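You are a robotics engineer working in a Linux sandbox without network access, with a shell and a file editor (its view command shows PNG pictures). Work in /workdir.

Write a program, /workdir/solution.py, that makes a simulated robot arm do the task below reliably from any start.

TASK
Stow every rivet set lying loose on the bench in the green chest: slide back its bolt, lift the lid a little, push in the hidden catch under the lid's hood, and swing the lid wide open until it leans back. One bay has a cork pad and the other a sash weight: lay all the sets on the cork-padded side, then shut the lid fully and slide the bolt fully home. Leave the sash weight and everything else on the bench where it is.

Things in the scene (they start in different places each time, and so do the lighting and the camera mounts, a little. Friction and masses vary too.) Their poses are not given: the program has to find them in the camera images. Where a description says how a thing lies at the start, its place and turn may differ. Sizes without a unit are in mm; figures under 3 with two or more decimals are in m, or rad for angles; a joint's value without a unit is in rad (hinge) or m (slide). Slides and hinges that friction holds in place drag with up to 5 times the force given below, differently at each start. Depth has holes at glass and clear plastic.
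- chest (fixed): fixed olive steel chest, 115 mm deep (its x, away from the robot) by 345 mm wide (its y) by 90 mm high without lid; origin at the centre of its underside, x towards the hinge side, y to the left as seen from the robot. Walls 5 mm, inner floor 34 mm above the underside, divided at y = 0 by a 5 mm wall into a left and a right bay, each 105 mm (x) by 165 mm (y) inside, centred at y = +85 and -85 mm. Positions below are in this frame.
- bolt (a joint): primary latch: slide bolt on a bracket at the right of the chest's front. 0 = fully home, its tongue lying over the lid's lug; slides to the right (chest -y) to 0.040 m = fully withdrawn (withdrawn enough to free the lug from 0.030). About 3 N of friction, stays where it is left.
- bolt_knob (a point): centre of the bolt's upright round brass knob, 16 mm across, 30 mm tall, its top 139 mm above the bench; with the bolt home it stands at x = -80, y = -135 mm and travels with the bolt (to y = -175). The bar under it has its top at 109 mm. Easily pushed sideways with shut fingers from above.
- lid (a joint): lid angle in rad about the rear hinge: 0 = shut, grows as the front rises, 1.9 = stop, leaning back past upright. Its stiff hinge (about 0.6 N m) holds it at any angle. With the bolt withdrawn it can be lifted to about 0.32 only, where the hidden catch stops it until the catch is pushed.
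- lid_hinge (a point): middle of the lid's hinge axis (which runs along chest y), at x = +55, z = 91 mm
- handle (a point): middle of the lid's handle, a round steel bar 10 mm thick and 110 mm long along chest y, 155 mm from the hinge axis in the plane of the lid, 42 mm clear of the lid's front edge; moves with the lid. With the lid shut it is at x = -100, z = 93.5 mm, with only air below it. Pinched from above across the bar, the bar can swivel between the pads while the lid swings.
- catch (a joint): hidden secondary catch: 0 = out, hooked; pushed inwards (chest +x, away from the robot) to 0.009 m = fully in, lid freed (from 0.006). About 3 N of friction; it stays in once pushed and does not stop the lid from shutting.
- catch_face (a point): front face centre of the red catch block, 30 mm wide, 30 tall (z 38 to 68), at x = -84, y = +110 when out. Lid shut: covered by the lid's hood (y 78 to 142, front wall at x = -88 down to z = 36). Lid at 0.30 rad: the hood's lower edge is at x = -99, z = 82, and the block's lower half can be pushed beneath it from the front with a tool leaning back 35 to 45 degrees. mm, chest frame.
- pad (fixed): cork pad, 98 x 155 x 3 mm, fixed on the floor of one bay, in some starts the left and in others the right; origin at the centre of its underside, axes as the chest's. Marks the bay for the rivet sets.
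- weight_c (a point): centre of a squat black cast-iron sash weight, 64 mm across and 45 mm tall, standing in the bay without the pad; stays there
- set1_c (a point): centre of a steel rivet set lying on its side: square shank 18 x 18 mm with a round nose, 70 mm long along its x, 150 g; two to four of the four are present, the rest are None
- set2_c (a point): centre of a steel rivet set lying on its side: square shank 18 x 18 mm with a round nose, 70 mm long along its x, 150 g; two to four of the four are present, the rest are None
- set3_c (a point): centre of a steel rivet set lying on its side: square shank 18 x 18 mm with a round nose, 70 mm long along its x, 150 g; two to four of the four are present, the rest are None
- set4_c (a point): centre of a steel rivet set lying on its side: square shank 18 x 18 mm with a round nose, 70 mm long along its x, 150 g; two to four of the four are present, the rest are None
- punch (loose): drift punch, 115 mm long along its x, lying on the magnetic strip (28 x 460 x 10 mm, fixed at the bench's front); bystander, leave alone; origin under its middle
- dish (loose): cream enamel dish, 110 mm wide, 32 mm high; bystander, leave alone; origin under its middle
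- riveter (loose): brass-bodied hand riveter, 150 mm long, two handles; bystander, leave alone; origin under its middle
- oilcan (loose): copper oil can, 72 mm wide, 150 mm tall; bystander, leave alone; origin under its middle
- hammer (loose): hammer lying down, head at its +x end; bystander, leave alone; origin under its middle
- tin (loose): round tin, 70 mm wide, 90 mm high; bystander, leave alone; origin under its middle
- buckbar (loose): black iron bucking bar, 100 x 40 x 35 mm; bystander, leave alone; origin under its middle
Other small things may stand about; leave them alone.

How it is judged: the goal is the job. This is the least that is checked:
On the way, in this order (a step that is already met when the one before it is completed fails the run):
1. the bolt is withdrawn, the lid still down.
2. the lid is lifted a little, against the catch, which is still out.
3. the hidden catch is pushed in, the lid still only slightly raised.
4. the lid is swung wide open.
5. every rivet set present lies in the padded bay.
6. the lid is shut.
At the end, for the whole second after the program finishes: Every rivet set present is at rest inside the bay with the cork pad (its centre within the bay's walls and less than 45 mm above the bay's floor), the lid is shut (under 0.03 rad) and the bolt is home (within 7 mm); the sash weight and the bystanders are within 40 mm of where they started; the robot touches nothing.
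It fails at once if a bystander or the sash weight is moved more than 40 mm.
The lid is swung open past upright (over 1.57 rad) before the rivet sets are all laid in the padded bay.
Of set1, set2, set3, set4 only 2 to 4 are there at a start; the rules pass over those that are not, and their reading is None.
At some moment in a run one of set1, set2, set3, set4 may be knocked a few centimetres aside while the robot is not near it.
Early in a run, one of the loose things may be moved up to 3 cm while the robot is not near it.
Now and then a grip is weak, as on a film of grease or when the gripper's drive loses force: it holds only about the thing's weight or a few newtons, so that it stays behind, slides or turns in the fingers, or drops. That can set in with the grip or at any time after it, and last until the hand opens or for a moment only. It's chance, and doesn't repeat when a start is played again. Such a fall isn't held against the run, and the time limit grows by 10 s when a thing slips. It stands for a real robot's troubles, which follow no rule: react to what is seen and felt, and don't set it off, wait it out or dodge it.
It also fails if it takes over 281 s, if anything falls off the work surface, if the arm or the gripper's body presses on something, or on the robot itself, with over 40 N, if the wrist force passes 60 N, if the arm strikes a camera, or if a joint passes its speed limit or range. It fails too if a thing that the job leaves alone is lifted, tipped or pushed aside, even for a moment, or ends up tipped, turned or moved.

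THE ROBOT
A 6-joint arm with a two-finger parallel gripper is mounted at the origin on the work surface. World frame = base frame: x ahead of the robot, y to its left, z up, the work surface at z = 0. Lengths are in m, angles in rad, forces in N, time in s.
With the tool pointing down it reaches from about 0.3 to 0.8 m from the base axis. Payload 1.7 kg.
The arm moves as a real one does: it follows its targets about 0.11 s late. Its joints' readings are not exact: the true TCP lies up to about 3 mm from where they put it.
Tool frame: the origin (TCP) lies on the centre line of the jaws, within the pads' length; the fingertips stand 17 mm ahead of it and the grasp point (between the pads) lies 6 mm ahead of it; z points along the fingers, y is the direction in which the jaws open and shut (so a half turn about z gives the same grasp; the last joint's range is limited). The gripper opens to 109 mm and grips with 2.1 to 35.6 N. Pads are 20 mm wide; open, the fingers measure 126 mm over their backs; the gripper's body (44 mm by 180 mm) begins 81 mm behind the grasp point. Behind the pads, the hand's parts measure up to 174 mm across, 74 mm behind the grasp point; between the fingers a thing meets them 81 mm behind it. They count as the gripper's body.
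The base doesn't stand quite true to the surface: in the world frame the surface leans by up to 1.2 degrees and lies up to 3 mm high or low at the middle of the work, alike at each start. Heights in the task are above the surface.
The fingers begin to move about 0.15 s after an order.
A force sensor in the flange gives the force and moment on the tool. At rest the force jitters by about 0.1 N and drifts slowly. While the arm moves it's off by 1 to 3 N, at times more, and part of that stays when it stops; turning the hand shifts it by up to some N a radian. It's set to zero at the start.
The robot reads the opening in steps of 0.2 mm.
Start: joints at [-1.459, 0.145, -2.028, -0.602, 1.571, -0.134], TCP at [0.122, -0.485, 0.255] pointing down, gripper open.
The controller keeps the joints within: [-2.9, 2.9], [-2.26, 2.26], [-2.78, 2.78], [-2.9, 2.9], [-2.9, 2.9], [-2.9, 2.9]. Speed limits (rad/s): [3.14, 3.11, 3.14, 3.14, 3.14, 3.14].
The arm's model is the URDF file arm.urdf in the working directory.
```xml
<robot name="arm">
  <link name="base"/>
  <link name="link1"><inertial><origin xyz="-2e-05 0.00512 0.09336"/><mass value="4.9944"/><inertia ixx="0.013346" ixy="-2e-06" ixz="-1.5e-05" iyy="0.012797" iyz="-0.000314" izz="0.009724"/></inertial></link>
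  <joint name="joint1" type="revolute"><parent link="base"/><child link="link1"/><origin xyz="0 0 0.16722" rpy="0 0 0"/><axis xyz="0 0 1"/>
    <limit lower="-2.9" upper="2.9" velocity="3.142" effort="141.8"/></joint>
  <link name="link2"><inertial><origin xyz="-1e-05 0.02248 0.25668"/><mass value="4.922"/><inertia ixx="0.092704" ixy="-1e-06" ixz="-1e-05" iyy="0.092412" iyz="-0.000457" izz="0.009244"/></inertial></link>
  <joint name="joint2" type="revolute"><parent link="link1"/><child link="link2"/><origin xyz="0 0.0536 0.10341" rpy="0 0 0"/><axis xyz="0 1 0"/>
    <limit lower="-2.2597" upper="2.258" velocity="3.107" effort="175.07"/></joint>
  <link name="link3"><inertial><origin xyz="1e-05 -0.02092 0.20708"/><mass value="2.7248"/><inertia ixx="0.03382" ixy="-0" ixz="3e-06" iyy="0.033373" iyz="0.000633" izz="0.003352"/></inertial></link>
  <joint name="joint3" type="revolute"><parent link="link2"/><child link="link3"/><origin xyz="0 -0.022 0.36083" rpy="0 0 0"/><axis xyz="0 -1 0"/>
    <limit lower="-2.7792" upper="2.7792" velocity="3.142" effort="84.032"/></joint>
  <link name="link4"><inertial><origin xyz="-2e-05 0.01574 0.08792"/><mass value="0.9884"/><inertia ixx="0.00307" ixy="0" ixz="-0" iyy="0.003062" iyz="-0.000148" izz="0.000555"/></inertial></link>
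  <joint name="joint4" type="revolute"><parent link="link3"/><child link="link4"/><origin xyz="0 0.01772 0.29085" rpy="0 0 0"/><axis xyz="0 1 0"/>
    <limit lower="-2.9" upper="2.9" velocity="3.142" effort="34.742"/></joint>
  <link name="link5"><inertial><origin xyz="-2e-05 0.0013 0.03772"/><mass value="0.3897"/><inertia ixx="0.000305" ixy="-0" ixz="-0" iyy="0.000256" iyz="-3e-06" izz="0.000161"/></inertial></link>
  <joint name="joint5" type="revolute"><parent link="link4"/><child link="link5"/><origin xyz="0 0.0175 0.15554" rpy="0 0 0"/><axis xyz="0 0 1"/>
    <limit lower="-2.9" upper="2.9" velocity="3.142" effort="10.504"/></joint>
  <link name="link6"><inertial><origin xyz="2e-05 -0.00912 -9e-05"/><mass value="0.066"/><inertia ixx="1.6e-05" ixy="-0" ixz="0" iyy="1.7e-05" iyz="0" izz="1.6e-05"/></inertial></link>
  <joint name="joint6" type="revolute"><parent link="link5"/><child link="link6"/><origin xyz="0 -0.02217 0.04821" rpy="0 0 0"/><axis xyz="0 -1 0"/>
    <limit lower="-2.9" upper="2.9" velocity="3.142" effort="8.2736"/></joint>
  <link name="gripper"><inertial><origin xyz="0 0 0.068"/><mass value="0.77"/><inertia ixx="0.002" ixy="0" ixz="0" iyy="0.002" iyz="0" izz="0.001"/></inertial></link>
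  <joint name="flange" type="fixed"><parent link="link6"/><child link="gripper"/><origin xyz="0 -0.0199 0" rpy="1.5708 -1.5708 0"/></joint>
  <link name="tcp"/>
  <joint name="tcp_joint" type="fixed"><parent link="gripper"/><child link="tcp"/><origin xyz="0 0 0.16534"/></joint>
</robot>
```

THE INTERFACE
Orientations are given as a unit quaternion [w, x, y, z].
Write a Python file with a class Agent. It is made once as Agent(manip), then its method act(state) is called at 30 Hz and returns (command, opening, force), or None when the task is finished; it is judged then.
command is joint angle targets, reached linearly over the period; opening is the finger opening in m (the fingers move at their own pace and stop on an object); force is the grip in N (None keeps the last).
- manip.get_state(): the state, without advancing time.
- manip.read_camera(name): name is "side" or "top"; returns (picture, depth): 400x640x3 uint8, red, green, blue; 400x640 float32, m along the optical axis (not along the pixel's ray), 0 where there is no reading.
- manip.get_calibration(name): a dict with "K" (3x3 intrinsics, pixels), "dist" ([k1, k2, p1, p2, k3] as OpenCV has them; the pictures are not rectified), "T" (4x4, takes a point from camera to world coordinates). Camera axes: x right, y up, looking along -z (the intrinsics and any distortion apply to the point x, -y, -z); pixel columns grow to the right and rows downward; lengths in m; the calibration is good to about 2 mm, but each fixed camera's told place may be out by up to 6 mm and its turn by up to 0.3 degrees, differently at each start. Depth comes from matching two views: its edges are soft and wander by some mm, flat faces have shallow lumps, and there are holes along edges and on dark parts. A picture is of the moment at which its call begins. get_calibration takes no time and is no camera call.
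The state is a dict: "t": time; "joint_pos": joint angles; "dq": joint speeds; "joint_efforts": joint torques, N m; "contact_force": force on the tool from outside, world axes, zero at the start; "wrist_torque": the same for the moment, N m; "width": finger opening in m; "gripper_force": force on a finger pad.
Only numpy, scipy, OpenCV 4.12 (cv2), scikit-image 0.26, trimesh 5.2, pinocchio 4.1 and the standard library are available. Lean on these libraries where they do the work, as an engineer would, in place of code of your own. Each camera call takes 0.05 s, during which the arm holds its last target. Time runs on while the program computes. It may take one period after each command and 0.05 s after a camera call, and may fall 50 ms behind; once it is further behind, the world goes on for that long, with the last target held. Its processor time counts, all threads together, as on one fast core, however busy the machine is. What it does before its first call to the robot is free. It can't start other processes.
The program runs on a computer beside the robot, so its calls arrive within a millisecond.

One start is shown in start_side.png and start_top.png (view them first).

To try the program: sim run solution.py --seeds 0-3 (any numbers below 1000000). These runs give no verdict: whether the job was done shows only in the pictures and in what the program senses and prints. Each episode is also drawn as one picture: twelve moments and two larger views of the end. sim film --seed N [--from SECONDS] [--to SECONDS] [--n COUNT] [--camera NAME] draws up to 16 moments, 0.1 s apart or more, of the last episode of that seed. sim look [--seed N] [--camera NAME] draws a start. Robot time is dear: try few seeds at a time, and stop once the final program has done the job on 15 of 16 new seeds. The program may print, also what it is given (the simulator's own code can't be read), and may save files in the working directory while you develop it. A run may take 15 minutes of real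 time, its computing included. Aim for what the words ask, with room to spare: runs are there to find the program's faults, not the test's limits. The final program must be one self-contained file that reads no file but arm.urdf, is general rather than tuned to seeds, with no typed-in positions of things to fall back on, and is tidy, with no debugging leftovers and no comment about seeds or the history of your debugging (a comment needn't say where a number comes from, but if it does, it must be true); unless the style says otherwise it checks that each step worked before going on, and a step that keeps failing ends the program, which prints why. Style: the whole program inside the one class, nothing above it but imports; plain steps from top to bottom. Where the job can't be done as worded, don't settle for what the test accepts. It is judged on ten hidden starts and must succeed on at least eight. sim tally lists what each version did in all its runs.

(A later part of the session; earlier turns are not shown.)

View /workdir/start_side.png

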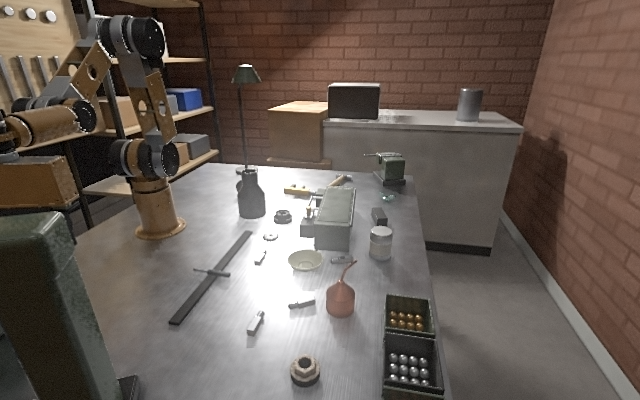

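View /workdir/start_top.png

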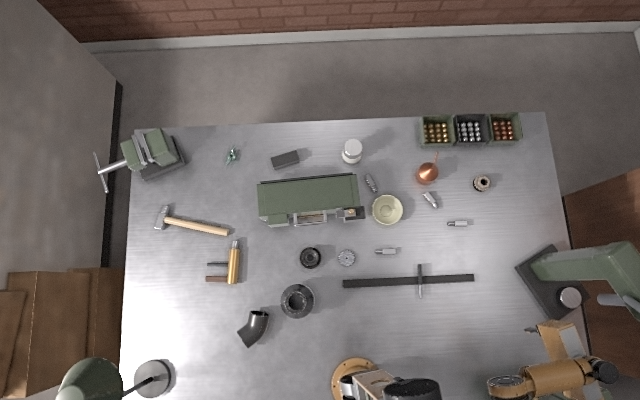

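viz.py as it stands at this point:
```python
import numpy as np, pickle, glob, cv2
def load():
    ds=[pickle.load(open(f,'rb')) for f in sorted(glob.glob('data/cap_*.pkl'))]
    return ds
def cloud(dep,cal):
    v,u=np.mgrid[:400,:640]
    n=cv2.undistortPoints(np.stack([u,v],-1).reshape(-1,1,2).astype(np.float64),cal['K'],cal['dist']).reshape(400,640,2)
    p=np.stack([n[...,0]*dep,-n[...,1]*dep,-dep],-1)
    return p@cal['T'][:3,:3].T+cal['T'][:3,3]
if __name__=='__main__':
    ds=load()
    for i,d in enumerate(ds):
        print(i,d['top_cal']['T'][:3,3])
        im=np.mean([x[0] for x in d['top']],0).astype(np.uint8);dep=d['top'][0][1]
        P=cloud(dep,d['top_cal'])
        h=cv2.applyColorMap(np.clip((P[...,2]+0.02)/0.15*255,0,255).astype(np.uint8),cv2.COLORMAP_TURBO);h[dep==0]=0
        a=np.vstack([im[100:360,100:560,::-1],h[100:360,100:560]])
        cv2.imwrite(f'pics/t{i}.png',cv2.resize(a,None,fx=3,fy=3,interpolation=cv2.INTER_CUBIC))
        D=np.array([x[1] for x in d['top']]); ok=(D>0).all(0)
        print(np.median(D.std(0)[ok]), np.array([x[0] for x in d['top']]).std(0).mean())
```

```bash
cd /workdir; cat > solution.py <<'E'
import cv2
import numpy as np
import pinocchio as pin
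from scipy import ndimage, optimize
from scipy.spatial import cKDTree
from scipy.spatial.transform import Rotation


class Agent:
    """Stows the loose rivet sets in the chest.

    Each step is a generator that yields one command per control period. Poses are 4x4
    matrices of the point between the fingertips, in the bench frame (z = height above the
    bench) unless said otherwise. Units are m, rad, N and s.
    """

    DT = 1 / 30
    TRIES = 4

    # The hand.
    TIP = 0.017                      # fingertips ahead of the TCP
    FINGER = 0.0065                  # thickness of a finger at its pad
    GRIP = 35.0
    TRAVEL_Z = 0.19                  # fingertip height for moves between places

    # The chest, in its own frame.
    HINGE = np.array([0.055, 0.0, 0.091])
    HANDLE = np.array([-0.100, 0.0, 0.0935])
    HANDLE_RADIUS = 0.005
    KNOB_X, KNOB_Y, KNOB_RADIUS, KNOB_TOP = -0.080, -0.135, 0.008, 0.139
    KNOB_PUSH_Z = 0.116
    BOLT_TRAVEL = 0.040
    CATCH = np.array([-0.084, 0.110, 0.046])      # where the catch is pushed, low on its face
    CATCH_TRAVEL = 0.009
    LID_TOP = 0.097
    LID_CAUGHT, LID_WIDE = 0.32, 1.86
    BAY_Y, BAY_HALF, PAD_TOP, RIM = 0.085, np.array([0.0525, 0.0825]), 0.037, 0.090
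    SLOTS = (0.0495, 0.0165, -0.0165, -0.0495)    # places for sets along a bay
    OUTLINE = ((-0.0575, 0.060, -0.1725, 0.1725),  # lid, hood, bracket, tongue: x and y ranges
               (-0.088, -0.05, 0.078, 0.142),
               (-0.101, -0.0575, -0.185, -0.117),
               (-0.089, -0.05, -0.130, -0.092))

    # A rivet set, and the overhead map in which sets are looked for.
    SET_LENGTH, SET_WIDTH = 0.070, 0.018
    CELL = 0.002
    MAP_X, MAP_Y = (0.20, 0.90), (-0.56, 0.56)

    def __init__(self, manip):
        self.manip = manip
        self.model = pin.buildModelFromUrdf("arm.urdf")
        self.data = self.model.createData()
        self.tcp = self.model.getFrameId("tcp")
        self.templates = [self.set_template(yaw) for yaw in np.arange(18) * np.pi / 18]
        self.steps = self.job()

    def act(self, state):
        self.state = state
        try:
            return next(self.steps, None)
        except RuntimeError as why:
            print(f"Stopped at {state['t']:.0f} s: {why}")
            return None

    def report(self, text):
        print(f"{self.state['t']:5.1f} s  {text}")

    # ------------------------------------------------------------------ the job

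    def job(self):
        self.q = self.park_q = np.array(self.state["joint_pos"])
        self.opening = self.state["width"]
        yield from self.survey()
        yield from self.touch_up_chest_pose()
        yield from self.withdraw_bolt()
        yield from self.lift_lid_to_catch()
        yield from self.free_and_open_lid()
        yield from self.stow_sets()
        yield from self.shut_lid()
        yield from self.slide_bolt_home()
        yield from self.park()
        self.report("done")

    def survey(self):
        """Find the bench's plane, the chest and the sets."""
        self.set_up_camera()
        yield from self.look()
        self.fit_chest()
        self.bare = np.zeros_like(self.height)
        self.first_sets = self.find_sets()
        if not self.first_sets:
            raise RuntimeError("no rivet set is to be seen on the bench")
        self.remember_bare_scene(self.first_sets)
        self.report(f"found the chest and {len(self.first_sets)} rivet sets")

    def touch_up_chest_pose(self):
        """Feel the lid, handle and knob to take out the offset between camera and arm."""
        self.opening = 0.0
        yield from self.travel(self.over_chest([-0.02, 0, 0.15]))
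        yield from self.line(self.over_chest([-0.02, 0, self.LID_TOP + 0.016]))
        yield from self.feel([-0.02, 0, self.LID_TOP], [0, 0, -1], "lid")

        yield from self.line(self.over_chest([-0.07, 0, 0.13]))
        front = self.HANDLE - [self.HANDLE_RADIUS + self.FINGER, 0, 0.012]
        yield from self.line(self.over_chest([front[0] - 0.016, 0, 0.125], np.pi / 2))
        yield from self.lower_to(self.over_chest(front - [0.016, 0, 0], np.pi / 2), "handle")
        yield from self.feel(front, [1, 0, 0], "handle")
        yield from self.rise(0.16)

        side = self.beside_knob(0, -1)
        yield from self.line(self.over_chest([side[0], side[1] - 0.016, 0.16]))
        yield from self.lower_to(self.over_chest(side - [0, 0.016, 0]), "knob")
        yield from self.feel(side, [0, 1, 0], "knob")
        yield from self.rise(0.155)

    def withdraw_bolt(self):
        for _ in range(self.TRIES):
            place = yield from self.push_bolt(0, -1)
            if place > self.BOLT_TRAVEL - 0.005:
                return self.report(f"bolt withdrawn by {place * 1000:.1f} mm")
        raise RuntimeError("the bolt will not slide back")

    def lift_lid_to_catch(self):
        angle = 0.0
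        for _ in range(self.TRIES):
            yield from self.swing_lid(angle, self.LID_CAUGHT + 0.08, stop_near=self.LID_CAUGHT)
            yield from self.look()
            angle = self.lid_angle()
            self.report(f"lid lifted to {angle:.3f} rad")
            if angle > self.LID_CAUGHT - 0.025:
                self.ajar = angle
                return
        raise RuntimeError("the lid will not lift as far as the catch")

    def free_and_open_lid(self):
        angle = self.ajar
        for attempt in range(self.TRIES + 1):
            if angle < self.LID_CAUGHT + 0.04 and (attempt == 0 or self.lid_blocked):
                yield from self.push_catch()
            yield from self.swing_lid(angle, self.LID_WIDE)
            yield from self.look()
            angle = self.lid_angle()
            self.report(f"lid swung to {angle:.3f} rad")
            if angle > self.LID_WIDE - 0.12:
                self.wide = angle
                return
        raise RuntimeError("the lid will not swing wide open")

    def stow_sets(self):
        self.bay = self.padded_side() * self.BAY_Y
        total = len(self.first_sets)
        sets = [s for s in self.find_sets() if any(
            np.linalg.norm(s["at"] - first["at"]) < 0.09 for first in self.first_sets)]
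        self.remember_bare_scene(sets[:total])
        for _ in range(total + 2 * self.TRIES):
            loose = [s for s in self.find_sets() if not self.in_padded_bay(s["at"])]
            stowed = self.sets_in_bay()
            self.report(f"{stowed:.1f} sets' bulk in the bay, {len(loose)} loose")
            if not loose and stowed > total - 0.6:
                return
            if loose:
                grasp = max((self.plan_grasp(s) for s in loose), key=lambda g: g["score"])
                if (yield from self.pick(grasp)):
                    yield from self.lay_in_bay(grasp)
            yield from self.look()
        raise RuntimeError("not every rivet set could be found and laid in the padded bay")

    def shut_lid(self):
        angle = self.wide
        for _ in range(self.TRIES):
            yield from self.swing_lid(angle, -0.08, stop_near=0.0)
            yield from self.look()
            angle = self.lid_angle()
            self.report(f"lid lowered to {angle:.3f} rad")
            if angle < 0.015:
                return
        raise RuntimeError("the lid will not shut")

    def slide_bolt_home(self):
        for _ in range(self.TRIES):
            place = yield from self.push_bolt(self.BOLT_TRAVEL, 1)
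            if place < 0.002:
                return self.report(f"bolt home within {abs(place) * 1000:.1f} mm")
        raise RuntimeError("the bolt will not slide home")

    # ------------------------------------------------------------------ work at the chest

    def feel(self, expected, direction, what):
        """Move until a surface is touched, and shift the bench frame to where it was felt."""
        direction = np.array(direction, float)
        world = self.chest[:3, :3] @ direction
        start = self.target()
        if not (yield from self.guarded(self.moved(start, 0.034 * world), 0.015, 3.0)):
            raise RuntimeError(f"the {what} is not where the camera saw it")
        error = (self.in_chest(self.actual()[:3, 3]) - expected) @ direction
        self.bench[:3, 3] += self.bench[:3, :3] @ world * error
        self.report(f"{what} felt {error * 1000:+.1f} mm from where it was seen")
        yield from self.line(self.moved(self.target(), -0.006 * world))

    def beside_knob(self, place, side):
        """Where the shut fingers touch the knob's left (+1) or right (-1) side."""
        y = self.KNOB_Y - place + side * (self.KNOB_RADIUS + self.FINGER)
        return np.array([self.KNOB_X, y, self.KNOB_PUSH_Z])

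    def push_bolt(self, start, direction):
        """Push the knob along chest y to the bolt's stop; returns the bolt's place."""
        self.opening = 0.0
        begin = self.beside_knob(start, -direction) - [0, direction * 0.008, 0]
        end = begin + [0, direction * (self.BOLT_TRAVEL + 0.008), 0]
        yield from self.travel(self.over_chest([begin[0], begin[1], 0.155]))
        yield from self.lower_to(self.over_chest(begin), "knob")
        yield from self.push_to_stop(self.over_chest(end), 0.03)
        place = self.beside_knob(0, -direction)[1] - self.in_chest(self.actual()[:3, 3])[1]
        yield from self.line(self.moved(self.target(), -direction * 0.007 * self.chest[:3, 1]))
        yield from self.rise(0.16)
        return place

    def push_catch(self):
        """Push the catch in with the hand leaning back.

        The wrist is turned over for this, so that the forearm stays high above the bench.
        """
        self.opening = 0.0
        obstacles = self.obstacles()
        obstacles = obstacles[self.in_chest(obstacles)[:, 0] < -0.125]
        options = []
        for lean in np.radians([42, 39, 36]):
            touch = self.over_chest(self.CATCH, lean=lean)
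            touch = self.moved(touch, -0.010 * touch[:3, 0])
            ready = self.moved(touch, -0.008 * self.chest[:3, 0])
            back = self.moved(ready, -0.10 * ready[:3, 2] + [0, 0, 0.04])
            room = min(self.clearance(p, 0.0, obstacles, wrist=-1) for p in (ready, back))
            options.append((min(room, 0.015), lean, touch, ready, back))
        room, lean, touch, ready, back = max(options, key=lambda o: o[:2])
        if room < 0.003:
            raise RuntimeError("there is no room to reach the catch")

        back_q = self.ik(back, wrist=-1)
        high_q = np.array([back_q[0], 0.35, -1.05, 0.17, np.pi / 2, back_q[5]])
        turned_q = np.array([back_q[0], 0.45, -1.05, 2.3, back_q[4], back_q[5]])
        yield from self.move_joints(high_q, turned_q, back_q)
        yield from self.line(self.moved(ready, -0.03 * ready[:3, 2]))
        yield from self.lower_to(ready, "catch")
        pushed = 0.0
        for _ in range(self.TRIES):
            yield from self.push_to_stop(self.moved(touch, self.CATCH_TRAVEL * self.chest[:3, 0]),
                                         0.012)
            pushed = (self.actual()[:3, 3] - touch[:3, 3]) @ self.chest[:3, 0]
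            yield from self.line(ready)
            if pushed > 0.0065:
                break
        yield from self.line(self.moved(ready, -0.03 * ready[:3, 2]))
        yield from self.line(back)
        yield from self.move_joints(turned_q, high_q)
        if pushed <= 0.0065:
            raise RuntimeError("the catch will not go in")
        self.report(f"catch pushed in by {pushed * 1000:.1f} mm, room {room:.3f} lean {lean:.2f}")

    def at_handle(self, angle, outward=0.0):
        """The pose, pointing down, that has the handle between the pads at a lid angle."""
        arm = self.HANDLE - self.HINGE - [outward, 0, 0]
        bar = self.HINGE + Rotation.from_euler("y", angle).apply(arm)
        return self.over_chest(bar - [0, 0, 0.014], np.pi / 2)

    def swing_lid(self, start, end, stop_near=None):
        """Pinch the handle and swing the lid until it arrives, is stopped or slips away."""
        self.opening = 0.036
        self.lid_blocked = False
        pinch = self.at_handle(start)
        yield from self.travel(self.moved(pinch, [0, 0, 0.05]))
        yield from self.lower_to(pinch, "handle")
        yield from self.tare()
        yield from self.close_fingers()

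        sense = np.sign(end - start)
        angle, outward, speed, drag = start, 0.0, 0.0, []
        while sense * (end - angle) > 0.002:
            if not 0.006 < self.state["width"] < 0.020:
                self.report("the handle slipped")
                break
            force = self.force() @ self.chest[:3, :3]
            radial = force @ [-np.cos(angle), 0, np.sin(angle)]
            resistance = -sense * force @ [np.sin(angle), 0, np.cos(angle)]
            to_stop = np.inf if stop_near is None else sense * (stop_near - angle)
            limit = 34.0
            if to_stop > 0.04:
                drag.append(resistance)
            elif len(drag) > 10:
                limit = min(limit, max(drag[-20:]) + 7.0)
            if resistance > limit or np.linalg.norm(force) > 42.0:
                self.lid_blocked = True
                break
            # Creep where the lid can meet the catch or the rim, and give way along the lid.
            to_go = min(to_stop - 0.03, sense * (end - angle), abs(angle - start) - 0.04)
            speed = min(speed + 0.03, 0.5, 0.08 + 1.5 * max(to_go, 0.0))
            angle += sense * speed * self.DT
            outward += np.clip(0.0004 * radial, -0.01, 0.01) * self.DT
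            yield self.aim(self.at_handle(angle, outward))
        self.q = np.array(self.state["joint_pos"]) if self.lid_blocked else self.q
        yield from self.wait(0.2)
        yield from self.open_fingers(0.036)
        yield from self.rise(max(self.target()[2, 3] + 0.06, self.TRAVEL_Z))

    # ------------------------------------------------------------------ work on the sets

    def plan_grasp(self, found):
        """Choose the most upright grip across the shank that keeps the hand clear."""
        at, yaw = found["at"], found["yaw"]
        along = np.array([np.cos(yaw), np.sin(yaw), 0.0])
        points = self.obstacles()
        local = (points - at) @ Rotation.from_euler("z", yaw).as_matrix()
        itself = np.all(np.abs(local) < [0.047, 0.018, 0.018], axis=1)
        points = points[~itself & (local[:, 2] > -0.002) & (np.linalg.norm(local, axis=1) < 0.45)]
        options = [(0.003 * abs(lean) / 0.4 + 0.004 * abs(roll) / 0.3 + 0.2 * abs(shift)
                    + 0.15 * (0.040 - opening), lean, roll, shift, opening)
                   for lean in (0, 0.2, -0.2, 0.4, -0.4, 0.6, -0.6)
                   for roll in (0, 0.15, -0.15, 0.3, -0.3)
                   for shift in (0, 0.008, -0.008) for opening in (0.040, 0.030)]
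        best = {"score": -np.inf}
        for cost, lean, roll, shift, opening in sorted(options):
            if best["score"] >= 0.014 - cost:
                break
            pose = self.pose(at + shift * along, yaw, lean, roll)
            pose = self.moved(pose, 0.005 * pose[:3, 2])
            lowest = pose[2, 3] - 0.010 * abs(pose[2, 0]) - (opening / 2 + self.FINGER) * abs(pose[2, 1])
            pose[2, 3] += max(0.0, at[2] - self.SET_WIDTH / 2 + 0.002 - lowest)
            room = self.clearance(pose, opening, points)
            if min(room, 0.014) - cost > best["score"]:
                best = {"score": min(room, 0.014) - cost, "room": room, "pose": pose,
                        "opening": opening, "shift": shift, "opt": (lean, roll, shift, opening)}
        return best

    def pick(self, grasp):
        """Grip a set and lift it; returns whether it is in the fingers."""
        if grasp["score"] < -0.012:
            raise RuntimeError("a rivet set lies where the hand cannot reach it")
        self.report(f"grasp {grasp['opt']} room {grasp['room']:.4f} at {grasp['pose'][:3, 3].round(3)}")
        pose = grasp["pose"]
        above = self.moved(pose, pose[:3, 2] * (self.TRAVEL_Z - pose[2, 3]) / pose[2, 2])
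        self.opening = grasp["opening"]
        yield from self.travel(above)
        yield from self.line(self.moved(pose, -0.045 * pose[:3, 2]))
        held = False
        if (yield from self.guarded(pose, 0.035, 5.0)):
            yield from self.line(self.moved(self.target(), -0.002 * pose[:3, 2]))
        if np.linalg.norm(self.target()[:3, 3] - pose[:3, 3]) < 0.008:
            yield from self.close_fingers()
            held = self.holding_set()
        if held:
            yield from self.line(self.moved(pose, -0.02 * pose[:3, 2]), 0.06)
            held = self.holding_set()
        if not held:
            self.report("the set was missed or stayed behind")
            yield from self.open_fingers(grasp["opening"])
        yield from self.line(above)
        return held

    def holding_set(self):
        return 0.012 < self.state["width"] < 0.027

    def lay_in_bay(self, grasp):
        """Carry the set to the emptiest place on the pad, set it down and let go."""
        slot = self.bay + self.emptiest_slot()
        height = 0.165
        # The sash weight's bay is passed in front, so that a dropped set does not land in it.
        route = [[-0.15, -0.20, height], [-0.15, slot, height]] if self.bay > 0 else []
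        for point in route + [[0, slot, height]]:
            if not self.holding_set():
                return self.report("the set dropped on the way")
            yield from self.line(self.over_chest(point), 0.3)
        if not self.holding_set():
            return self.report("the set dropped on the way")
        yield from self.line(self.over_chest([0, slot, self.RIM + 0.025]))
        yield from self.guarded(self.over_chest([0, slot, self.PAD_TOP - 0.002]), 0.03, 5.0)
        self.report(f"set down at {self.in_chest(self.actual()[:3, 3])[2] - self.PAD_TOP:.4f}")
        yield from self.open_fingers(self.state["width"] + 0.008)
        yield from self.rise(self.TRAVEL_Z)

    # ------------------------------------------------------------------ seeing

    def set_up_camera(self):
        """Fit the bench's plane and prepare the overhead map."""
        calibration = self.manip.get_calibration("top")
        K, dist, camera = calibration["K"], calibration["dist"], calibration["T"]
        pixels = np.stack(np.meshgrid(np.arange(640.0), np.arange(400.0)), -1)
        flat = cv2.undistortPoints(pixels.reshape(-1, 1, 2), K, dist).reshape(400, 640, 2)
        rays = np.dstack([flat, np.ones((400, 640))]) * [1, -1, -1]

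        _, depth = self.average_pictures(3)
        points = ((rays * depth[..., None]) @ camera[:3, :3].T + camera[:3, 3])[depth > 0]
        points = points[self.on_map(points) & (np.abs(points[:, 2]) < 0.04)]
        basis = np.c_[points[:, :2], np.ones(len(points))]
        inside = np.ones(len(points), bool)
        for band in (0.015, 0.008, 0.005, 0.004):
            plane = np.linalg.lstsq(basis[inside], points[inside, 2], rcond=None)[0]
            inside = np.abs(basis @ plane - points[:, 2]) < band
        self.bench = np.eye(4)
        self.bench[:3, :3] = Rotation.from_rotvec([plane[1], -plane[0], 0]).as_matrix()
        self.bench[2, 3] = plane[2]

        camera = np.linalg.inv(self.bench) @ camera
        self.eye, self.rays = camera[:3, 3], rays @ camera[:3, :3].T
        cells = np.stack(np.meshgrid(np.arange(*self.MAP_X, self.CELL),
                                     np.arange(*self.MAP_Y, self.CELL),
                                     self.SET_WIDTH, indexing="ij"), -1)[:, :, 0]
        seen = (cells.reshape(-1, 3) - self.eye) @ camera[:3, :3] * [1, -1, -1]
        pixels = cv2.projectPoints(seen, np.zeros(3), np.zeros(3), K, dist)[0]
        self.map_pixels = pixels.reshape(*cells.shape[:2], 2).astype(np.float32)
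        self.map_xy = cells[..., :2]

    def average_pictures(self, count):
        pictures, depths = zip(*(self.manip.read_camera("top") for _ in range(count)))
        readings = np.count_nonzero(depths, axis=0)
        depth = np.sum(depths, axis=0) / np.maximum(readings, 1)
        return np.mean(pictures, axis=0, dtype=np.float32), depth

    def look(self):
        """Take the arm out of view and measure the scene."""
        yield from self.park()
        self.colour, depth = self.average_pictures(8)
        self.valid = depth > 0
        nearest = ndimage.distance_transform_edt(~self.valid, return_distances=False,
                                                 return_indices=True)
        self.points = self.eye + self.rays * depth[tuple(nearest)][..., None]
        self.map = cv2.remap(self.points.astype(np.float32), self.map_pixels, None, cv2.INTER_LINEAR)
        self.height = self.map[..., 2]

    def on_map(self, points):
        x, y = points[..., 0], points[..., 1]
        return (x > self.MAP_X[0]) & (x < self.MAP_X[1]) & (y > self.MAP_Y[0]) & (y < self.MAP_Y[1])

    def fit_chest(self):
        """Fit the shut chest's outline to the largest flat top of the lid's height."""
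        z = self.points[..., 2]
        level = (np.abs(z - self.LID_TOP) < 0.008) & self.on_map(self.points)
        labels, count = ndimage.label(ndimage.binary_opening(level, np.ones((5, 5))))
        areas = np.bincount(labels.ravel())[1:]
        if count == 0 or areas.max() < 1500:
            raise RuntimeError("the chest is not to be seen")
        lid = labels == 1 + areas.argmax()
        centre = self.points[lid][:, :2].mean(0)
        across = np.linalg.eigh(np.cov(self.points[lid][:, :2].T))[1][:, 0]

        near = ndimage.binary_dilation(lid, iterations=14)
        rays = self.rays[near]
        xy = (self.eye + rays * ((self.LID_TOP - self.eye[2]) / rays[:, 2:]))[:, :2]
        # The camera also sees the front wall, so only what is nearly at lid height counts there.
        top = np.clip((z[near] - 0.045) / 0.045, 0, 1)

        def misfit(guess):
            local = (xy - guess[:2]) @ Rotation.from_euler("z", guess[2]).as_matrix()[:2, :2]
            depth_inside = np.max([np.min([local[:, 0] - x0, x1 - local[:, 0], local[:, 1] - y0,
                                           y1 - local[:, 1]], axis=0)
                                   for x0, x1, y0, y1 in self.OUTLINE], axis=0)
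            return 0.5 + 0.5 * np.tanh(depth_inside / 0.003) - top

        fit = optimize.least_squares(misfit, [*centre, np.arctan(across[1] / across[0])],
                                     x_scale=[0.01, 0.01, 0.1], loss="soft_l1", f_scale=0.3)
        self.chest = np.eye(4)
        self.chest[:3, :3] = Rotation.from_euler("z", fit.x[2]).as_matrix()
        self.chest[:2, 3] = fit.x[:2]

    def lid_angle(self):
        """The angle about the hinge at which the most points lie in the lid's plate."""
        arm = self.in_chest(self.points[self.valid]) - self.HINGE
        reach = np.hypot(arm[:, 0], arm[:, 2])
        keep = (np.abs(arm[:, 1]) < 0.15) & (reach > 0.045) & (reach < 0.105) & (arm[:, 2] > 0)
        angles, reach = np.arctan2(arm[keep, 2], -arm[keep, 0]), reach[keep]
        if len(angles) < 50:
            raise RuntimeError("the lid is not to be seen")
        eye = self.in_chest(self.eye) - self.HINGE
        if np.median(angles) < np.arctan2(eye[2], -eye[0]):
            angles -= (self.LID_TOP - self.HINGE[2]) / reach
        counts, edges = np.histogram(angles, np.arange(-0.2, 2.2, 0.02))
        peak = edges[ndimage.gaussian_filter1d(counts * 1.0, 2).argmax()] + 0.01
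        return float(np.median(angles[np.abs(angles - peak) < 0.1]))

    def padded_side(self):
        """+1 if the cork pad is in the left bay, -1 if in the right one."""
        local = self.in_chest(self.points)
        redness = (self.colour[..., 0] - self.colour[..., 1]) / (self.colour.sum(-1) + 30)
        left, right = (np.mean(redness[(np.abs(local[..., 0]) < 0.04)
                                       & (np.abs(local[..., 1] - y) < 0.06)])
                       for y in (self.BAY_Y, -self.BAY_Y))
        self.report(f"redness {left:.3f} {right:.3f}")
        if abs(left - right) < 0.02:
            raise RuntimeError("the cork pad cannot be told from the other bay")
        return 1 if left > right else -1

    def set_template(self, yaw):
        """A lying set as the depth camera blurs it, and weights that cover it and its margin."""
        x, y = np.meshgrid(*[np.arange(-25, 26) * self.CELL] * 2, indexing="ij")
        along = np.abs(x * np.cos(yaw) + y * np.sin(yaw)) - self.SET_LENGTH / 2
        across = np.abs(y * np.cos(yaw) - x * np.sin(yaw)) - self.SET_WIDTH / 2
        shape = self.SET_WIDTH / (1 + np.exp((along + 0.002) / 0.0025)) / (1 + np.exp(across / 0.002))
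        weights = (along < 0.010) & (across < 0.011)
        return yaw, shape.astype(np.float32), (weights / weights.sum()).astype(np.float32)

    def find_sets(self, tolerance=0.0035):
        """Whatever has a set's shape and stands above the bare scene, best match first."""
        rise = np.clip(self.height - self.bare, 0, 0.03).astype(np.float32)
        errors = np.array([cv2.filter2D(rise * rise, -1, weights)
                           - 2 * cv2.filter2D(rise, -1, weights * shape)
                           + np.sum(weights * shape * shape)
                           for _, shape, weights in self.templates])
        error = np.sqrt(np.abs(errors.min(0)))
        cells = np.argwhere((error == ndimage.minimum_filter(error, 15)) & (error < tolerance))
        sets = []
        for i, j in sorted(cells.tolist(), key=lambda c: error[c[0], c[1]]):
            yaw = self.templates[errors[:, i, j].argmin()][0]
            turn = Rotation.from_euler("z", yaw).as_matrix()[:2, :2]
            local = np.abs((self.map_xy - self.map_xy[i, j]) @ turn)
            body = np.all(local < [0.042, 0.015], axis=-1) & (rise > 0.008)
            if body.sum() < 100 or any(np.sum(body & s["cells"]) > body.sum() / 2 for s in sets):
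                continue
            at = np.average(self.map[body], axis=0, weights=rise[body] - 0.006)
            at[2] = np.median(self.bare[body]) + self.SET_WIDTH / 2
            axis = np.linalg.eigh(np.cov(self.map_xy[body].T, aweights=rise[body] - 0.006))[1][:, 1]
            sets.append({"at": at, "yaw": np.arctan2(axis[1], axis[0]), "cells": body,
                         "error": error[i, j]})
        return sets

    def remember_bare_scene(self, sets):
        """Keep the present overhead map, less these sets, as the background."""
        self.bare = self.height.copy()
        for found in sets:
            self.bare[ndimage.binary_dilation(found["cells"], iterations=4)] = 0.0

    def in_padded_bay(self, points):
        local = self.in_chest(points)[..., :2] - [0, self.bay]
        return np.all(np.abs(local) < self.BAY_HALF, axis=-1)

    def sets_in_bay(self):
        """How many sets' worth of bulk has been added to the padded bay."""
        rise = (self.height - self.bare)[self.in_padded_bay(self.map)]
        return np.sum(rise[rise > 0.004]) * self.CELL ** 2 / (0.9 * self.SET_LENGTH * self.SET_WIDTH ** 2)

    def emptiest_slot(self):
        local = self.in_chest(self.map)
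        filled = self.height - self.bare > 0.009
        return min(self.SLOTS, key=lambda slot: np.sum(
            filled & (np.abs(local[..., 0]) < 0.04)
            & (np.abs(local[..., 1] - self.bay - slot) < 0.02)) // 40)

    def obstacles(self):
        """Points on all that stands on the bench, with the chest's thin parts drawn in."""
        points = self.points[self.valid & self.on_map(self.points)]
        points = points[points[:, 2] > 0.007]
        x, y = np.arange(-0.057, 0.058, 0.003), np.arange(-0.171, 0.172, 0.003)
        parts = [(a, b, self.RIM) for a in x for b in (-0.171, 0.0, 0.171)]
        parts += [(a, b, self.RIM) for a in (-0.056, 0.056) for b in y]
        parts += [(self.KNOB_X + self.KNOB_RADIUS * np.cos(a),
                   self.KNOB_Y - self.BOLT_TRAVEL + self.KNOB_RADIUS * np.sin(a), self.KNOB_TOP)
                  for a in np.arange(12) * np.pi / 6]
        return np.vstack([points, np.array(parts) @ self.chest[:3, :3].T + self.chest[:3, 3]])

    # ------------------------------------------------------------------ geometry

    @staticmethod
    def pose(point, yaw=0.0, lean=0.0, roll=0.0):
        """Pointing down with the jaws across the heading yaw, then leaning back and sideways."""
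        pose = np.eye(4)
        pose[:3, :3] = Rotation.from_euler("ZXY", [yaw, roll, -lean]).as_matrix() * [1, -1, -1]
        pose[:3, 3] = point
        return pose

    @staticmethod
    def moved(pose, shift):
        pose = pose.copy()
        pose[:3, 3] += shift
        return pose

    def over_chest(self, point, yaw=0.0, lean=0.0):
        return self.chest @ self.pose(point, yaw, lean)

    def in_chest(self, points):
        return (points - self.chest[:3, 3]) @ self.chest[:3, :3]

    def fk(self, q):
        pin.framesForwardKinematics(self.model, self.data, np.asarray(q, float))
        pose = np.linalg.inv(self.bench) @ self.data.oMf[self.tcp].homogeneous
        return self.moved(pose, self.TIP * pose[:3, 2])

    def target(self):
        return self.fk(self.q)

    def actual(self):
        return self.fk(self.state["joint_pos"])

    def ik(self, pose, wrist=1, turn_near=0.0):
        """Elbow-up joint angles for a pose, or None if it is out of reach.

        wrist = -1 turns the wrist over. Of the two equal turns of the jaws, the one nearer
        to turn_near is taken.
        """
        offsets = np.array([joint.translation for joint in self.model.jointPlacements])[1:]
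        shoulder, upper, fore = offsets[:2, 2].sum(), offsets[2, 2], offsets[3, 2]
        sideways, link = offsets[1:5, 1].sum(), offsets[4:, 2].sum()
        hand = self.TIP + np.linalg.norm(self.model.frames[self.tcp].placement.translation) - offsets[5, 1]

        world = self.bench @ pose
        centre = world[:3, 3] - hand * world[:3, 2]
        q1 = np.arctan2(centre[1], centre[0]) - np.arcsin(sideways / np.hypot(*centre[:2]))
        axis, centre = np.array([world[:3, 2], centre]) @ pin.rpy.rpyToMatrix(0, 0, q1)
        pitch = np.arctan2(-wrist * axis[2], wrist * axis[0]) % (2 * np.pi)
        x, z = centre[0] - link * np.sin(pitch), centre[2] - link * np.cos(pitch) - shoulder
        cosine = (x * x + z * z - upper ** 2 - fore ** 2) / (2 * upper * fore)
        if abs(cosine) > 0.995:
            return None
        bend = np.arccos(cosine)
        q2 = np.arctan2(x, z) - np.arctan2(fore * np.sin(bend), upper + fore * cosine)
        q = np.array([q1, q2, -bend, pitch - q2 - bend, wrist * np.arccos(-axis[1]), 0.0])
        rest = self.fk(q)[:3, :3].T @ pose[:3, :3]
        q[5] = turn_near + (np.arctan2(rest[1, 0], rest[0, 0]) - turn_near + np.pi / 2) % np.pi - np.pi / 2
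        return q if np.all(np.abs(q) < self.model.upperPositionLimit - 0.03) else None

    def clearance(self, pose, opening, points, wrist=1):
        """The least gap between the points and the arm, with the hand coming in along its axis."""
        q = self.ik(pose, wrist)
        if q is None:
            return -1.0
        self.fk(q)
        to_bench = np.linalg.inv(self.bench)
        balls = ([(3, [0, -0.02, z], 0.040) for z in (0.12, 0.17, 0.22)]
                 + [(4, [0, y, 0], 0.050) for y in (-0.08, -0.04, 0.0)]
                 + [(4, [0, 0.0175, z], 0.036) for z in (0.06, 0.09, 0.12, 0.15)]
                 + [(5, [0, y, 0.048], 0.031) for y in (-0.025, 0.0, 0.03)])
        centres = np.array([to_bench[:3] @ self.data.oMi[joint].homogeneous @ [*at, 1]
                            for joint, at, _ in balls])
        radii = np.array([radius for _, _, radius in balls])
        tall = points[points[:, 2] > np.min(centres[:, 2] - radii) - 0.03]
        gaps = [np.min(centres[:, 2] - radii) - 0.01,
                np.min(np.hypot(centres[:, 0], centres[:, 1]) - radii) - 0.10]
        if len(tall):
            gaps.append(np.min(cKDTree(tall).query(centres)[0] - radii))

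        local = (points - pose[:3, 3]) @ pose[:3, :3]
        local = np.c_[np.abs(local[:, :2]), local[:, 2]]
        local = local[(local[:, 0] < 0.05) & (local[:, 1] < 0.12)]
        # Pads, bowed fingers, finger carriers and body: half sizes, and where each begins.
        for part in ((0.010, opening / 2 + self.FINGER, 0.0), (0.010, opening / 2 + 0.013, -0.030),
                     (0.014, opening / 2 + 0.033, -0.085), (0.022, 0.090, -0.092)):
            beyond = local - part
            gap = np.linalg.norm(np.maximum(beyond, 0), axis=1) + np.minimum(beyond.max(1), 0)
            gaps.append(gap.min(initial=0.03))
        return min(gaps)

    # ------------------------------------------------------------------ moving

    def command(self):
        return self.q, self.opening, self.GRIP

    def aim(self, pose):
        q = self.ik(pose, np.sign(self.q[4]), self.q[5])
        if q is None or np.abs(q - self.q).max() > 2.9 * self.DT:
            raise RuntimeError("the arm cannot follow its path")
        self.q = q
        return self.command()

    def wait(self, seconds):
        for _ in range(round(seconds / self.DT)):
            yield self.command()

    def ease(self, seconds):
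        """Shares of the way for each period of a minimum-jerk move."""
        u = np.linspace(0, 1, max(int(seconds / self.DT), 8) + 1)[1:]
        return u ** 3 * (10 - 15 * u + 6 * u * u)

    def move_joints(self, *goals):
        for goal in goals:
            start = self.q
            span = np.abs(goal - start).max()
            for share in self.ease(max(span / 1.15, 1.2 * np.sqrt(span))):
                self.q = start + share * (goal - start)
                yield self.command()

    def line(self, goal, speed=0.16):
        """Move the fingertips in a straight line at a mean speed."""
        start = self.target()
        goal_q = self.ik(goal, np.sign(self.q[4]), np.clip(self.q[5], -1.1, 1.1))
        if goal_q is None:
            raise RuntimeError("a pose is out of the arm's reach")
        goal = self.fk(goal_q)
        shift = goal[:3, 3] - start[:3, 3]
        turn = pin.log3(start[:3, :3].T @ goal[:3, :3])
        length = np.linalg.norm(shift)
        for share in self.ease(max(length / speed, 2.2 * np.sqrt(length),
                                   np.abs(goal_q - self.q).max())):
            pose = self.moved(start, share * shift)
            pose[:3, :3] = start[:3, :3] @ pin.exp3(share * turn)
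            yield self.aim(pose)

    def rise(self, height):
        pose = self.target()
        if pose[2, 3] < height - 0.001:
            yield from self.line(self.moved(pose, [0, 0, height - pose[2, 3]]))

    def travel(self, goal):
        """Go to a pose, from afar by way of a point high above it."""
        if np.linalg.norm((goal - self.target())[:2, 3]) > 0.08:
            yield from self.rise(self.TRAVEL_Z)
            q = self.ik(self.moved(goal, [0, 0, max(self.TRAVEL_Z - goal[2, 3], 0)]))
            if q is None:
                raise RuntimeError("a pose is out of the arm's reach")
            yield from self.move_joints(q)
        yield from self.line(goal)

    def park(self):
        if np.abs(self.q - self.park_q).max() > 0.01:
            yield from self.rise(self.TRAVEL_Z)
            yield from self.move_joints(self.park_q)
        yield from self.wait(0.1)

    def tare(self):
        """Let the arm settle and take the force reading as zero."""
        yield from self.wait(0.25)
        readings = []
        for _ in range(3):
            yield self.command()
            readings.append(self.state["contact_force"])
        self.zero = np.mean(readings, axis=0)

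    def force(self):
        return (self.state["contact_force"] - self.zero) @ self.bench[:3, :3]

    def guarded(self, goal, speed, limit, tare=True):
        """Move straight on at an even speed; stops and returns True when pushed back."""
        if tare:
            yield from self.tare()
        start = self.target()
        shift = goal[:3, 3] - start[:3, 3]
        length = np.linalg.norm(shift)
        self.resistance = []
        for step in range(1, int(length / speed / self.DT) + 7):
            yield self.aim(self.moved(start, shift * min(step * speed * self.DT / length, 1.0)))
            self.resistance.append(-self.force() @ shift / length)
            if self.resistance[-1] > limit:
                self.q = np.array(self.state["joint_pos"])
                return True
        return False

    def lower_to(self, goal, what):
        if (yield from self.guarded(goal, 0.04, 8.0)):
            raise RuntimeError(f"the fingers met something on their way to the {what}")

    def push_to_stop(self, stop, speed):
        """Push a slide against its friction, then slowly on until its stop is felt."""
        way = stop[:3, 3] - self.target()[:3, 3]
        way /= np.linalg.norm(way)
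        if not (yield from self.guarded(self.moved(stop, -0.003 * way), speed, 26.0)):
            limit = min(max(self.resistance) + 8.0, 26.0)
            yield from self.guarded(self.moved(stop, 0.009 * way), 0.008, limit, tare=False)

    def close_fingers(self):
        self.opening = 0.0
        yield from self.wait(0.3)
        for _ in range(45):
            before = self.state["width"]
            yield from self.wait(0.1)
            if abs(self.state["width"] - before) < 0.0003:
                return

    def open_fingers(self, opening):
        self.opening = opening
        yield from self.wait(0.3)
        for _ in range(30):
            if self.state["width"] > opening - 0.002:
                return
            yield self.command()
E
cat > off.py <<'E'
from viz import *
import time,solution,itertools
class Fake:
    def __init__(s,d): s.d=d;s.it=itertools.cycle(d['top'])
    def read_camera(s,n): return next(s.it)
    def get_calibration(s,n): return s.d['top_cal']
def make(d):
    a=solution.Agent(Fake(d));a.state=d['st'];a.q=a.park_q=np.array(d['st']['joint_pos']);a.opening=.1
    list(a.survey());return a
if __name__=='__main__':
  for d in load():
    t=time.process_time();a=make(d);print('cpu',time.process_time()-t,'chest',a.chest[:2,3].round(4),np.arctan2(a.chest[1,0],a.chest[0,0]).round(3),'lid',a.lid_angle())
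    L=a.in_chest(a.points);k=(L[...,2]>.122)&(np.hypot(L[...,0]+.08,L[...,1]+.135)<.03);print('knob',L[k].mean(0).round(4))
    print(abs(a.ik(a.fk(a.q))-a.q).max())
    a.bare=a.bare*0
    t=time.process_time();S=a.find_sets(.0055);print(time.process_time()-t)
    for s in S:
        t=time.process_time();g=a.plan_grasp(s) if s['error']<.0035 else None
        print('  ',s['at'].round(3),round(s['yaw'],2),round(s['error']*1e3,2),g and (g['opt'],round(g['room'],4),round(time.process_time()-t,2)))
E
python3 off.py
```

```text
  0.0 s  found the chest and 2 rivet sets
cpu 0.880396722 chest [0.6284 0.0723] 0.109 lid 0.013449373557921133
knob [-0.0775 -0.1357  0.1302]
3.6396606952759925e-06
0.700485247
   [ 0.441 -0.123  0.009] 2.39 2.26 ((0, 0, 0, 0.04), np.float64(0.0267), 0.01)
   [ 0.583 -0.327  0.009] -2.57 2.49 ((0, 0, 0, 0.04), np.float64(0.03), 0.0)
   [ 0.345 -0.174  0.009] -3.08 4.27 None
   [ 0.327 -0.383  0.009] 1.59 4.33 None
   [0.402 0.414 0.009] 1.55 4.52 None
   [ 0.326 -0.297  0.009] 1.58 4.57 None
   [ 0.326 -0.1    0.009] 1.6 4.76 None
   [ 0.327 -0.001  0.009] 1.61 4.79 None
   [ 0.326 -0.253  0.009] 1.54 5.01 None
   [0.451 0.413 0.009] 1.61 5.16 None
  0.0 s  found the chest and 3 rivet sets
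cpu 0.8741141899999998 chest [0.587  0.1316] 0.019 lid 0.011999917231392154
knob [-0.078  -0.14    0.1303]
3.639659818643892e-06
0.6978737989999999
   [ 0.394 -0.217  0.009] 1.59 1.42 ((0, 0, 0, 0.04), np.float64(0.024), 0.01)
   [ 0.512 -0.269  0.009] -2.63 2.28 ((0, 0, 0, 0.04), np.float64(0.03), 0.0)
   [ 0.489 -0.384  0.009] 1.05 2.37 ((0, 0, 0, 0.04), np.float64(0.03), 0.0)
   [0.407 0.39  0.009] 1.95 3.8 None
   [ 0.333 -0.021  0.009] 1.51 4.33 None
   [ 0.327 -0.399  0.009] 1.67 4.46 None
   [0.456 0.406 0.009] 1.96 4.85 None
   [ 0.329 -0.207  0.009] 1.53 4.93 None
   [ 0.342 -0.287  0.009] 3.11 5.02 None
   [ 0.328 -0.11   0.009] 1.49 5.13 None
   [0.818 0.414 0.009] 2.68 5.23 None
  0.0 s  found the chest and 3 rivet sets
cpu 0.8556629359999999 chest [0.5992 0.096 ] -0.124 lid 0.010362760070518548
knob [-0.0775 -0.1384  0.1313]
3.639659317933308e-06
0.7041427899999997
   [ 0.543 -0.16   0.009] 1.62 1.6 ((0, 0, 0, 0.04), np.float64(0.03), 0.01)
   [ 0.554 -0.304  0.009] -2.91 1.97 ((0, 0, 0, 0.04), np.float64(0.03), 0.0)
   [ 0.414 -0.099  0.009] 2.86 2.05 ((0, 0, 0, 0.04), np.float64(0.0258), 0.01)
   [ 0.347 -0.193  0.009] 3.13 3.86 None
   [ 0.33  -0.009  0.009] 1.53 4.11 None
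   [ 0.324 -0.386  0.009] 1.61 4.46 None
   [ 0.33  -0.085  0.009] 1.54 4.54 None
   [0.419 0.489 0.009] 1.55 4.95 None
   [ 0.329 -0.255  0.009] 1.58 4.98 None
   [0.468 0.487 0.009] 1.51 5.23 None
  0.0 s  found the chest and 3 rivet sets
cpu 0.8384509090000005 chest [0.5886 0.2029] -0.103 lid 0.010594509814264866
knob [-0.078  -0.1366  0.1315]
3.6396611640121534e-06
0.6965220690000002
   [ 0.473 -0.399  0.009] 2.81 1.38 ((0, 0, 0, 0.04), np.float64(0.03), 0.01)
   [ 0.5   -0.21   0.009] -3.02 1.81 ((0, 0, 0, 0.04), np.float64(0.03), 0.0)
   [ 0.638 -0.189  0.009] 1.34 1.93 ((0, 0, 0, 0.04), np.float64(0.0172), 0.0)
   [0.363 0.421 0.009] 1.87 4.06 None
   [ 0.331 -0.319  0.009] 1.61 4.38 None
   [ 0.33  -0.396  0.009] 1.59 4.54 None
   [0.411 0.436 0.009] 1.89 4.57 None
   [ 0.333 -0.008  0.009] 1.53 4.61 None
   [ 0.332 -0.114  0.009] 1.57 4.78 None
   [ 0.331 -0.251  0.009] 1.54 5.03 None
   [ 0.341 -0.2    0.009] 3.07 5.13 None
  0.0 s  found the chest and 2 rivet sets
cpu 0.8254436780000001 chest [0.5779 0.1697] -0.056 lid 0.013099730443909937
knob [-0.0796 -0.1384  0.1309]
3.639660177245929e-06
0.7047246979999997
   [ 0.533 -0.292  0.009] 1.69 1.62 ((0, 0, 0, 0.04), np.float64(0.03), 0.01)
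   [ 0.674 -0.096  0.009] 1.85 2.26 ((0.2, 0, 0, 0.04), np.float64(0.0149), 0.01)
   [ 0.344 -0.282  0.009] -3.11 4.27 None
   [ 0.331 -0.011  0.009] 1.7 4.31 None
   [ 0.33  -0.385  0.009] 1.58 4.6 None
   [0.408 0.442 0.009] 1.94 4.86 None
   [0.453 0.461 0.009] 2.01 4.95 None
   [ 0.33  -0.184  0.009] 1.54 4.97 None
   [ 0.329 -0.346  0.009] 1.63 5.05 None
   [ 0.33  -0.079  0.009] 1.47 5.06 None
   [0.814 0.418 0.009] 2.66 5.22 None
   [ 0.329 -0.232  0.009] 1.56 5.24 None
  0.0 s  found the chest and 3 rivet sets
cpu 0.8343864950000004 chest [0.6257 0.0678] -0.03 lid 0.01410706164979858
knob [-0.0776 -0.1387  0.1297]
3.639661596555044e-06
0.7028229400000008
   [ 0.51  -0.264  0.009] 2.82 1.93 ((0, 0, 0, 0.04), np.float64(0.03), 0.01)
   [ 0.509 -0.188  0.009] 3.13 1.98 ((-0.4, 0, 0, 0.04), np.float64(0.0272), 0.01)
   [ 0.647 -0.279  0.009] -2.71 2.54 ((0, 0.15, 0, 0.03), np.float64(0.0123), 0.05)
   [0.43  0.364 0.009] 2.14 3.85 None
   [ 0.33  -0.005  0.009] 1.57 4.18 None
   [ 0.345 -0.238  0.009] -3.04 4.33 None
   [ 0.329 -0.397  0.009] 1.56 4.61 None
   [ 0.331 -0.299  0.009] 1.5 4.62 None
   [0.471 0.393 0.009] 2.11 4.69 None
   [ 0.33  -0.183  0.009] 1.61 4.83 None
   [ 0.331 -0.073  0.009] 1.56 4.91 None
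   [ 0.329 -0.354  0.009] 1.62 4.98 None
   [0.813 0.418 0.009] 2.72 5.21 None
  0.0 s  found the chest and 3 rivet sets
cpu 0.845212097000001 chest [0.6148 0.0372] -0.064 lid 0.01303317499033052
knob [-0.0781 -0.1396  0.1305]
3.6396599647492422e-06
0.7103965550000009
   [ 0.462 -0.264  0.009] -3.14 1.61 ((0, 0, 0, 0.04), np.float64(0.03), 0.01)
   [ 0.544 -0.307  0.009] 1.57 2.09 ((0, 0, 0, 0.04), np.float64(0.03), 0.0)
   [ 0.5   -0.192  0.009] 2.55 2.13 ((0.2, -0.15, -0.008, 0.03), np.float64(0.0145), 0.11)
   [ 0.475 -0.109  0.009] 0.83 3.86 None
   [ 0.329 -0.021  0.009] 1.57 4.49 None
   [0.376 0.372 0.009] 2.16 4.61 None
   [ 0.331 -0.102  0.009] 1.59 4.8 None
   [ 0.328 -0.304  0.009] 1.53 4.91 None
   [0.419 0.396 0.009] 2.21 5.03 None
   [ 0.342 -0.198  0.009] 3.11 5.14 None
   [0.816 0.416 0.009] 2.8 5.43 None
  0.0 s  found the chest and 4 rivet sets
cpu 0.8503030069999991 chest [0.6246 0.1311] -0.105 lid 0.012489391066223508
knob [-0.0787 -0.1418  0.1319]
3.639659636567316e-06
0.7047868939999997
   [ 0.518 -0.312  0.009] 2.5 1.66 ((0, 0, 0, 0.04), np.float64(0.03), 0.01)
   [ 0.497 -0.196  0.009] 1.81 2.02 ((0, 0, 0, 0.04), np.float64(0.03), 0.01)
   [ 0.644 -0.278  0.009] 0.96 2.07 ((0, 0, 0, 0.04), np.float64(0.0148), 0.0)
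   [ 0.45  -0.402  0.009] -2.52 2.37 ((0, 0, 0, 0.04), np.float64(0.03), 0.0)
   [ 0.34  -0.27   0.009] -3.13 3.98 None
   [ 0.322 -0.384  0.009] 1.56 4.59 None
   [ 0.325 -0.011  0.009] 1.55 4.59 None
   [0.42  0.406 0.009] 1.8 4.61 None
   [0.372 0.391 0.009] 1.85 4.79 None
   [ 0.328 -0.088  0.009] 1.49 4.81 None
   [ 0.326 -0.175  0.009] 1.61 4.83 None
   [0.405 0.013 0.009] 1.38 5.43 None
```

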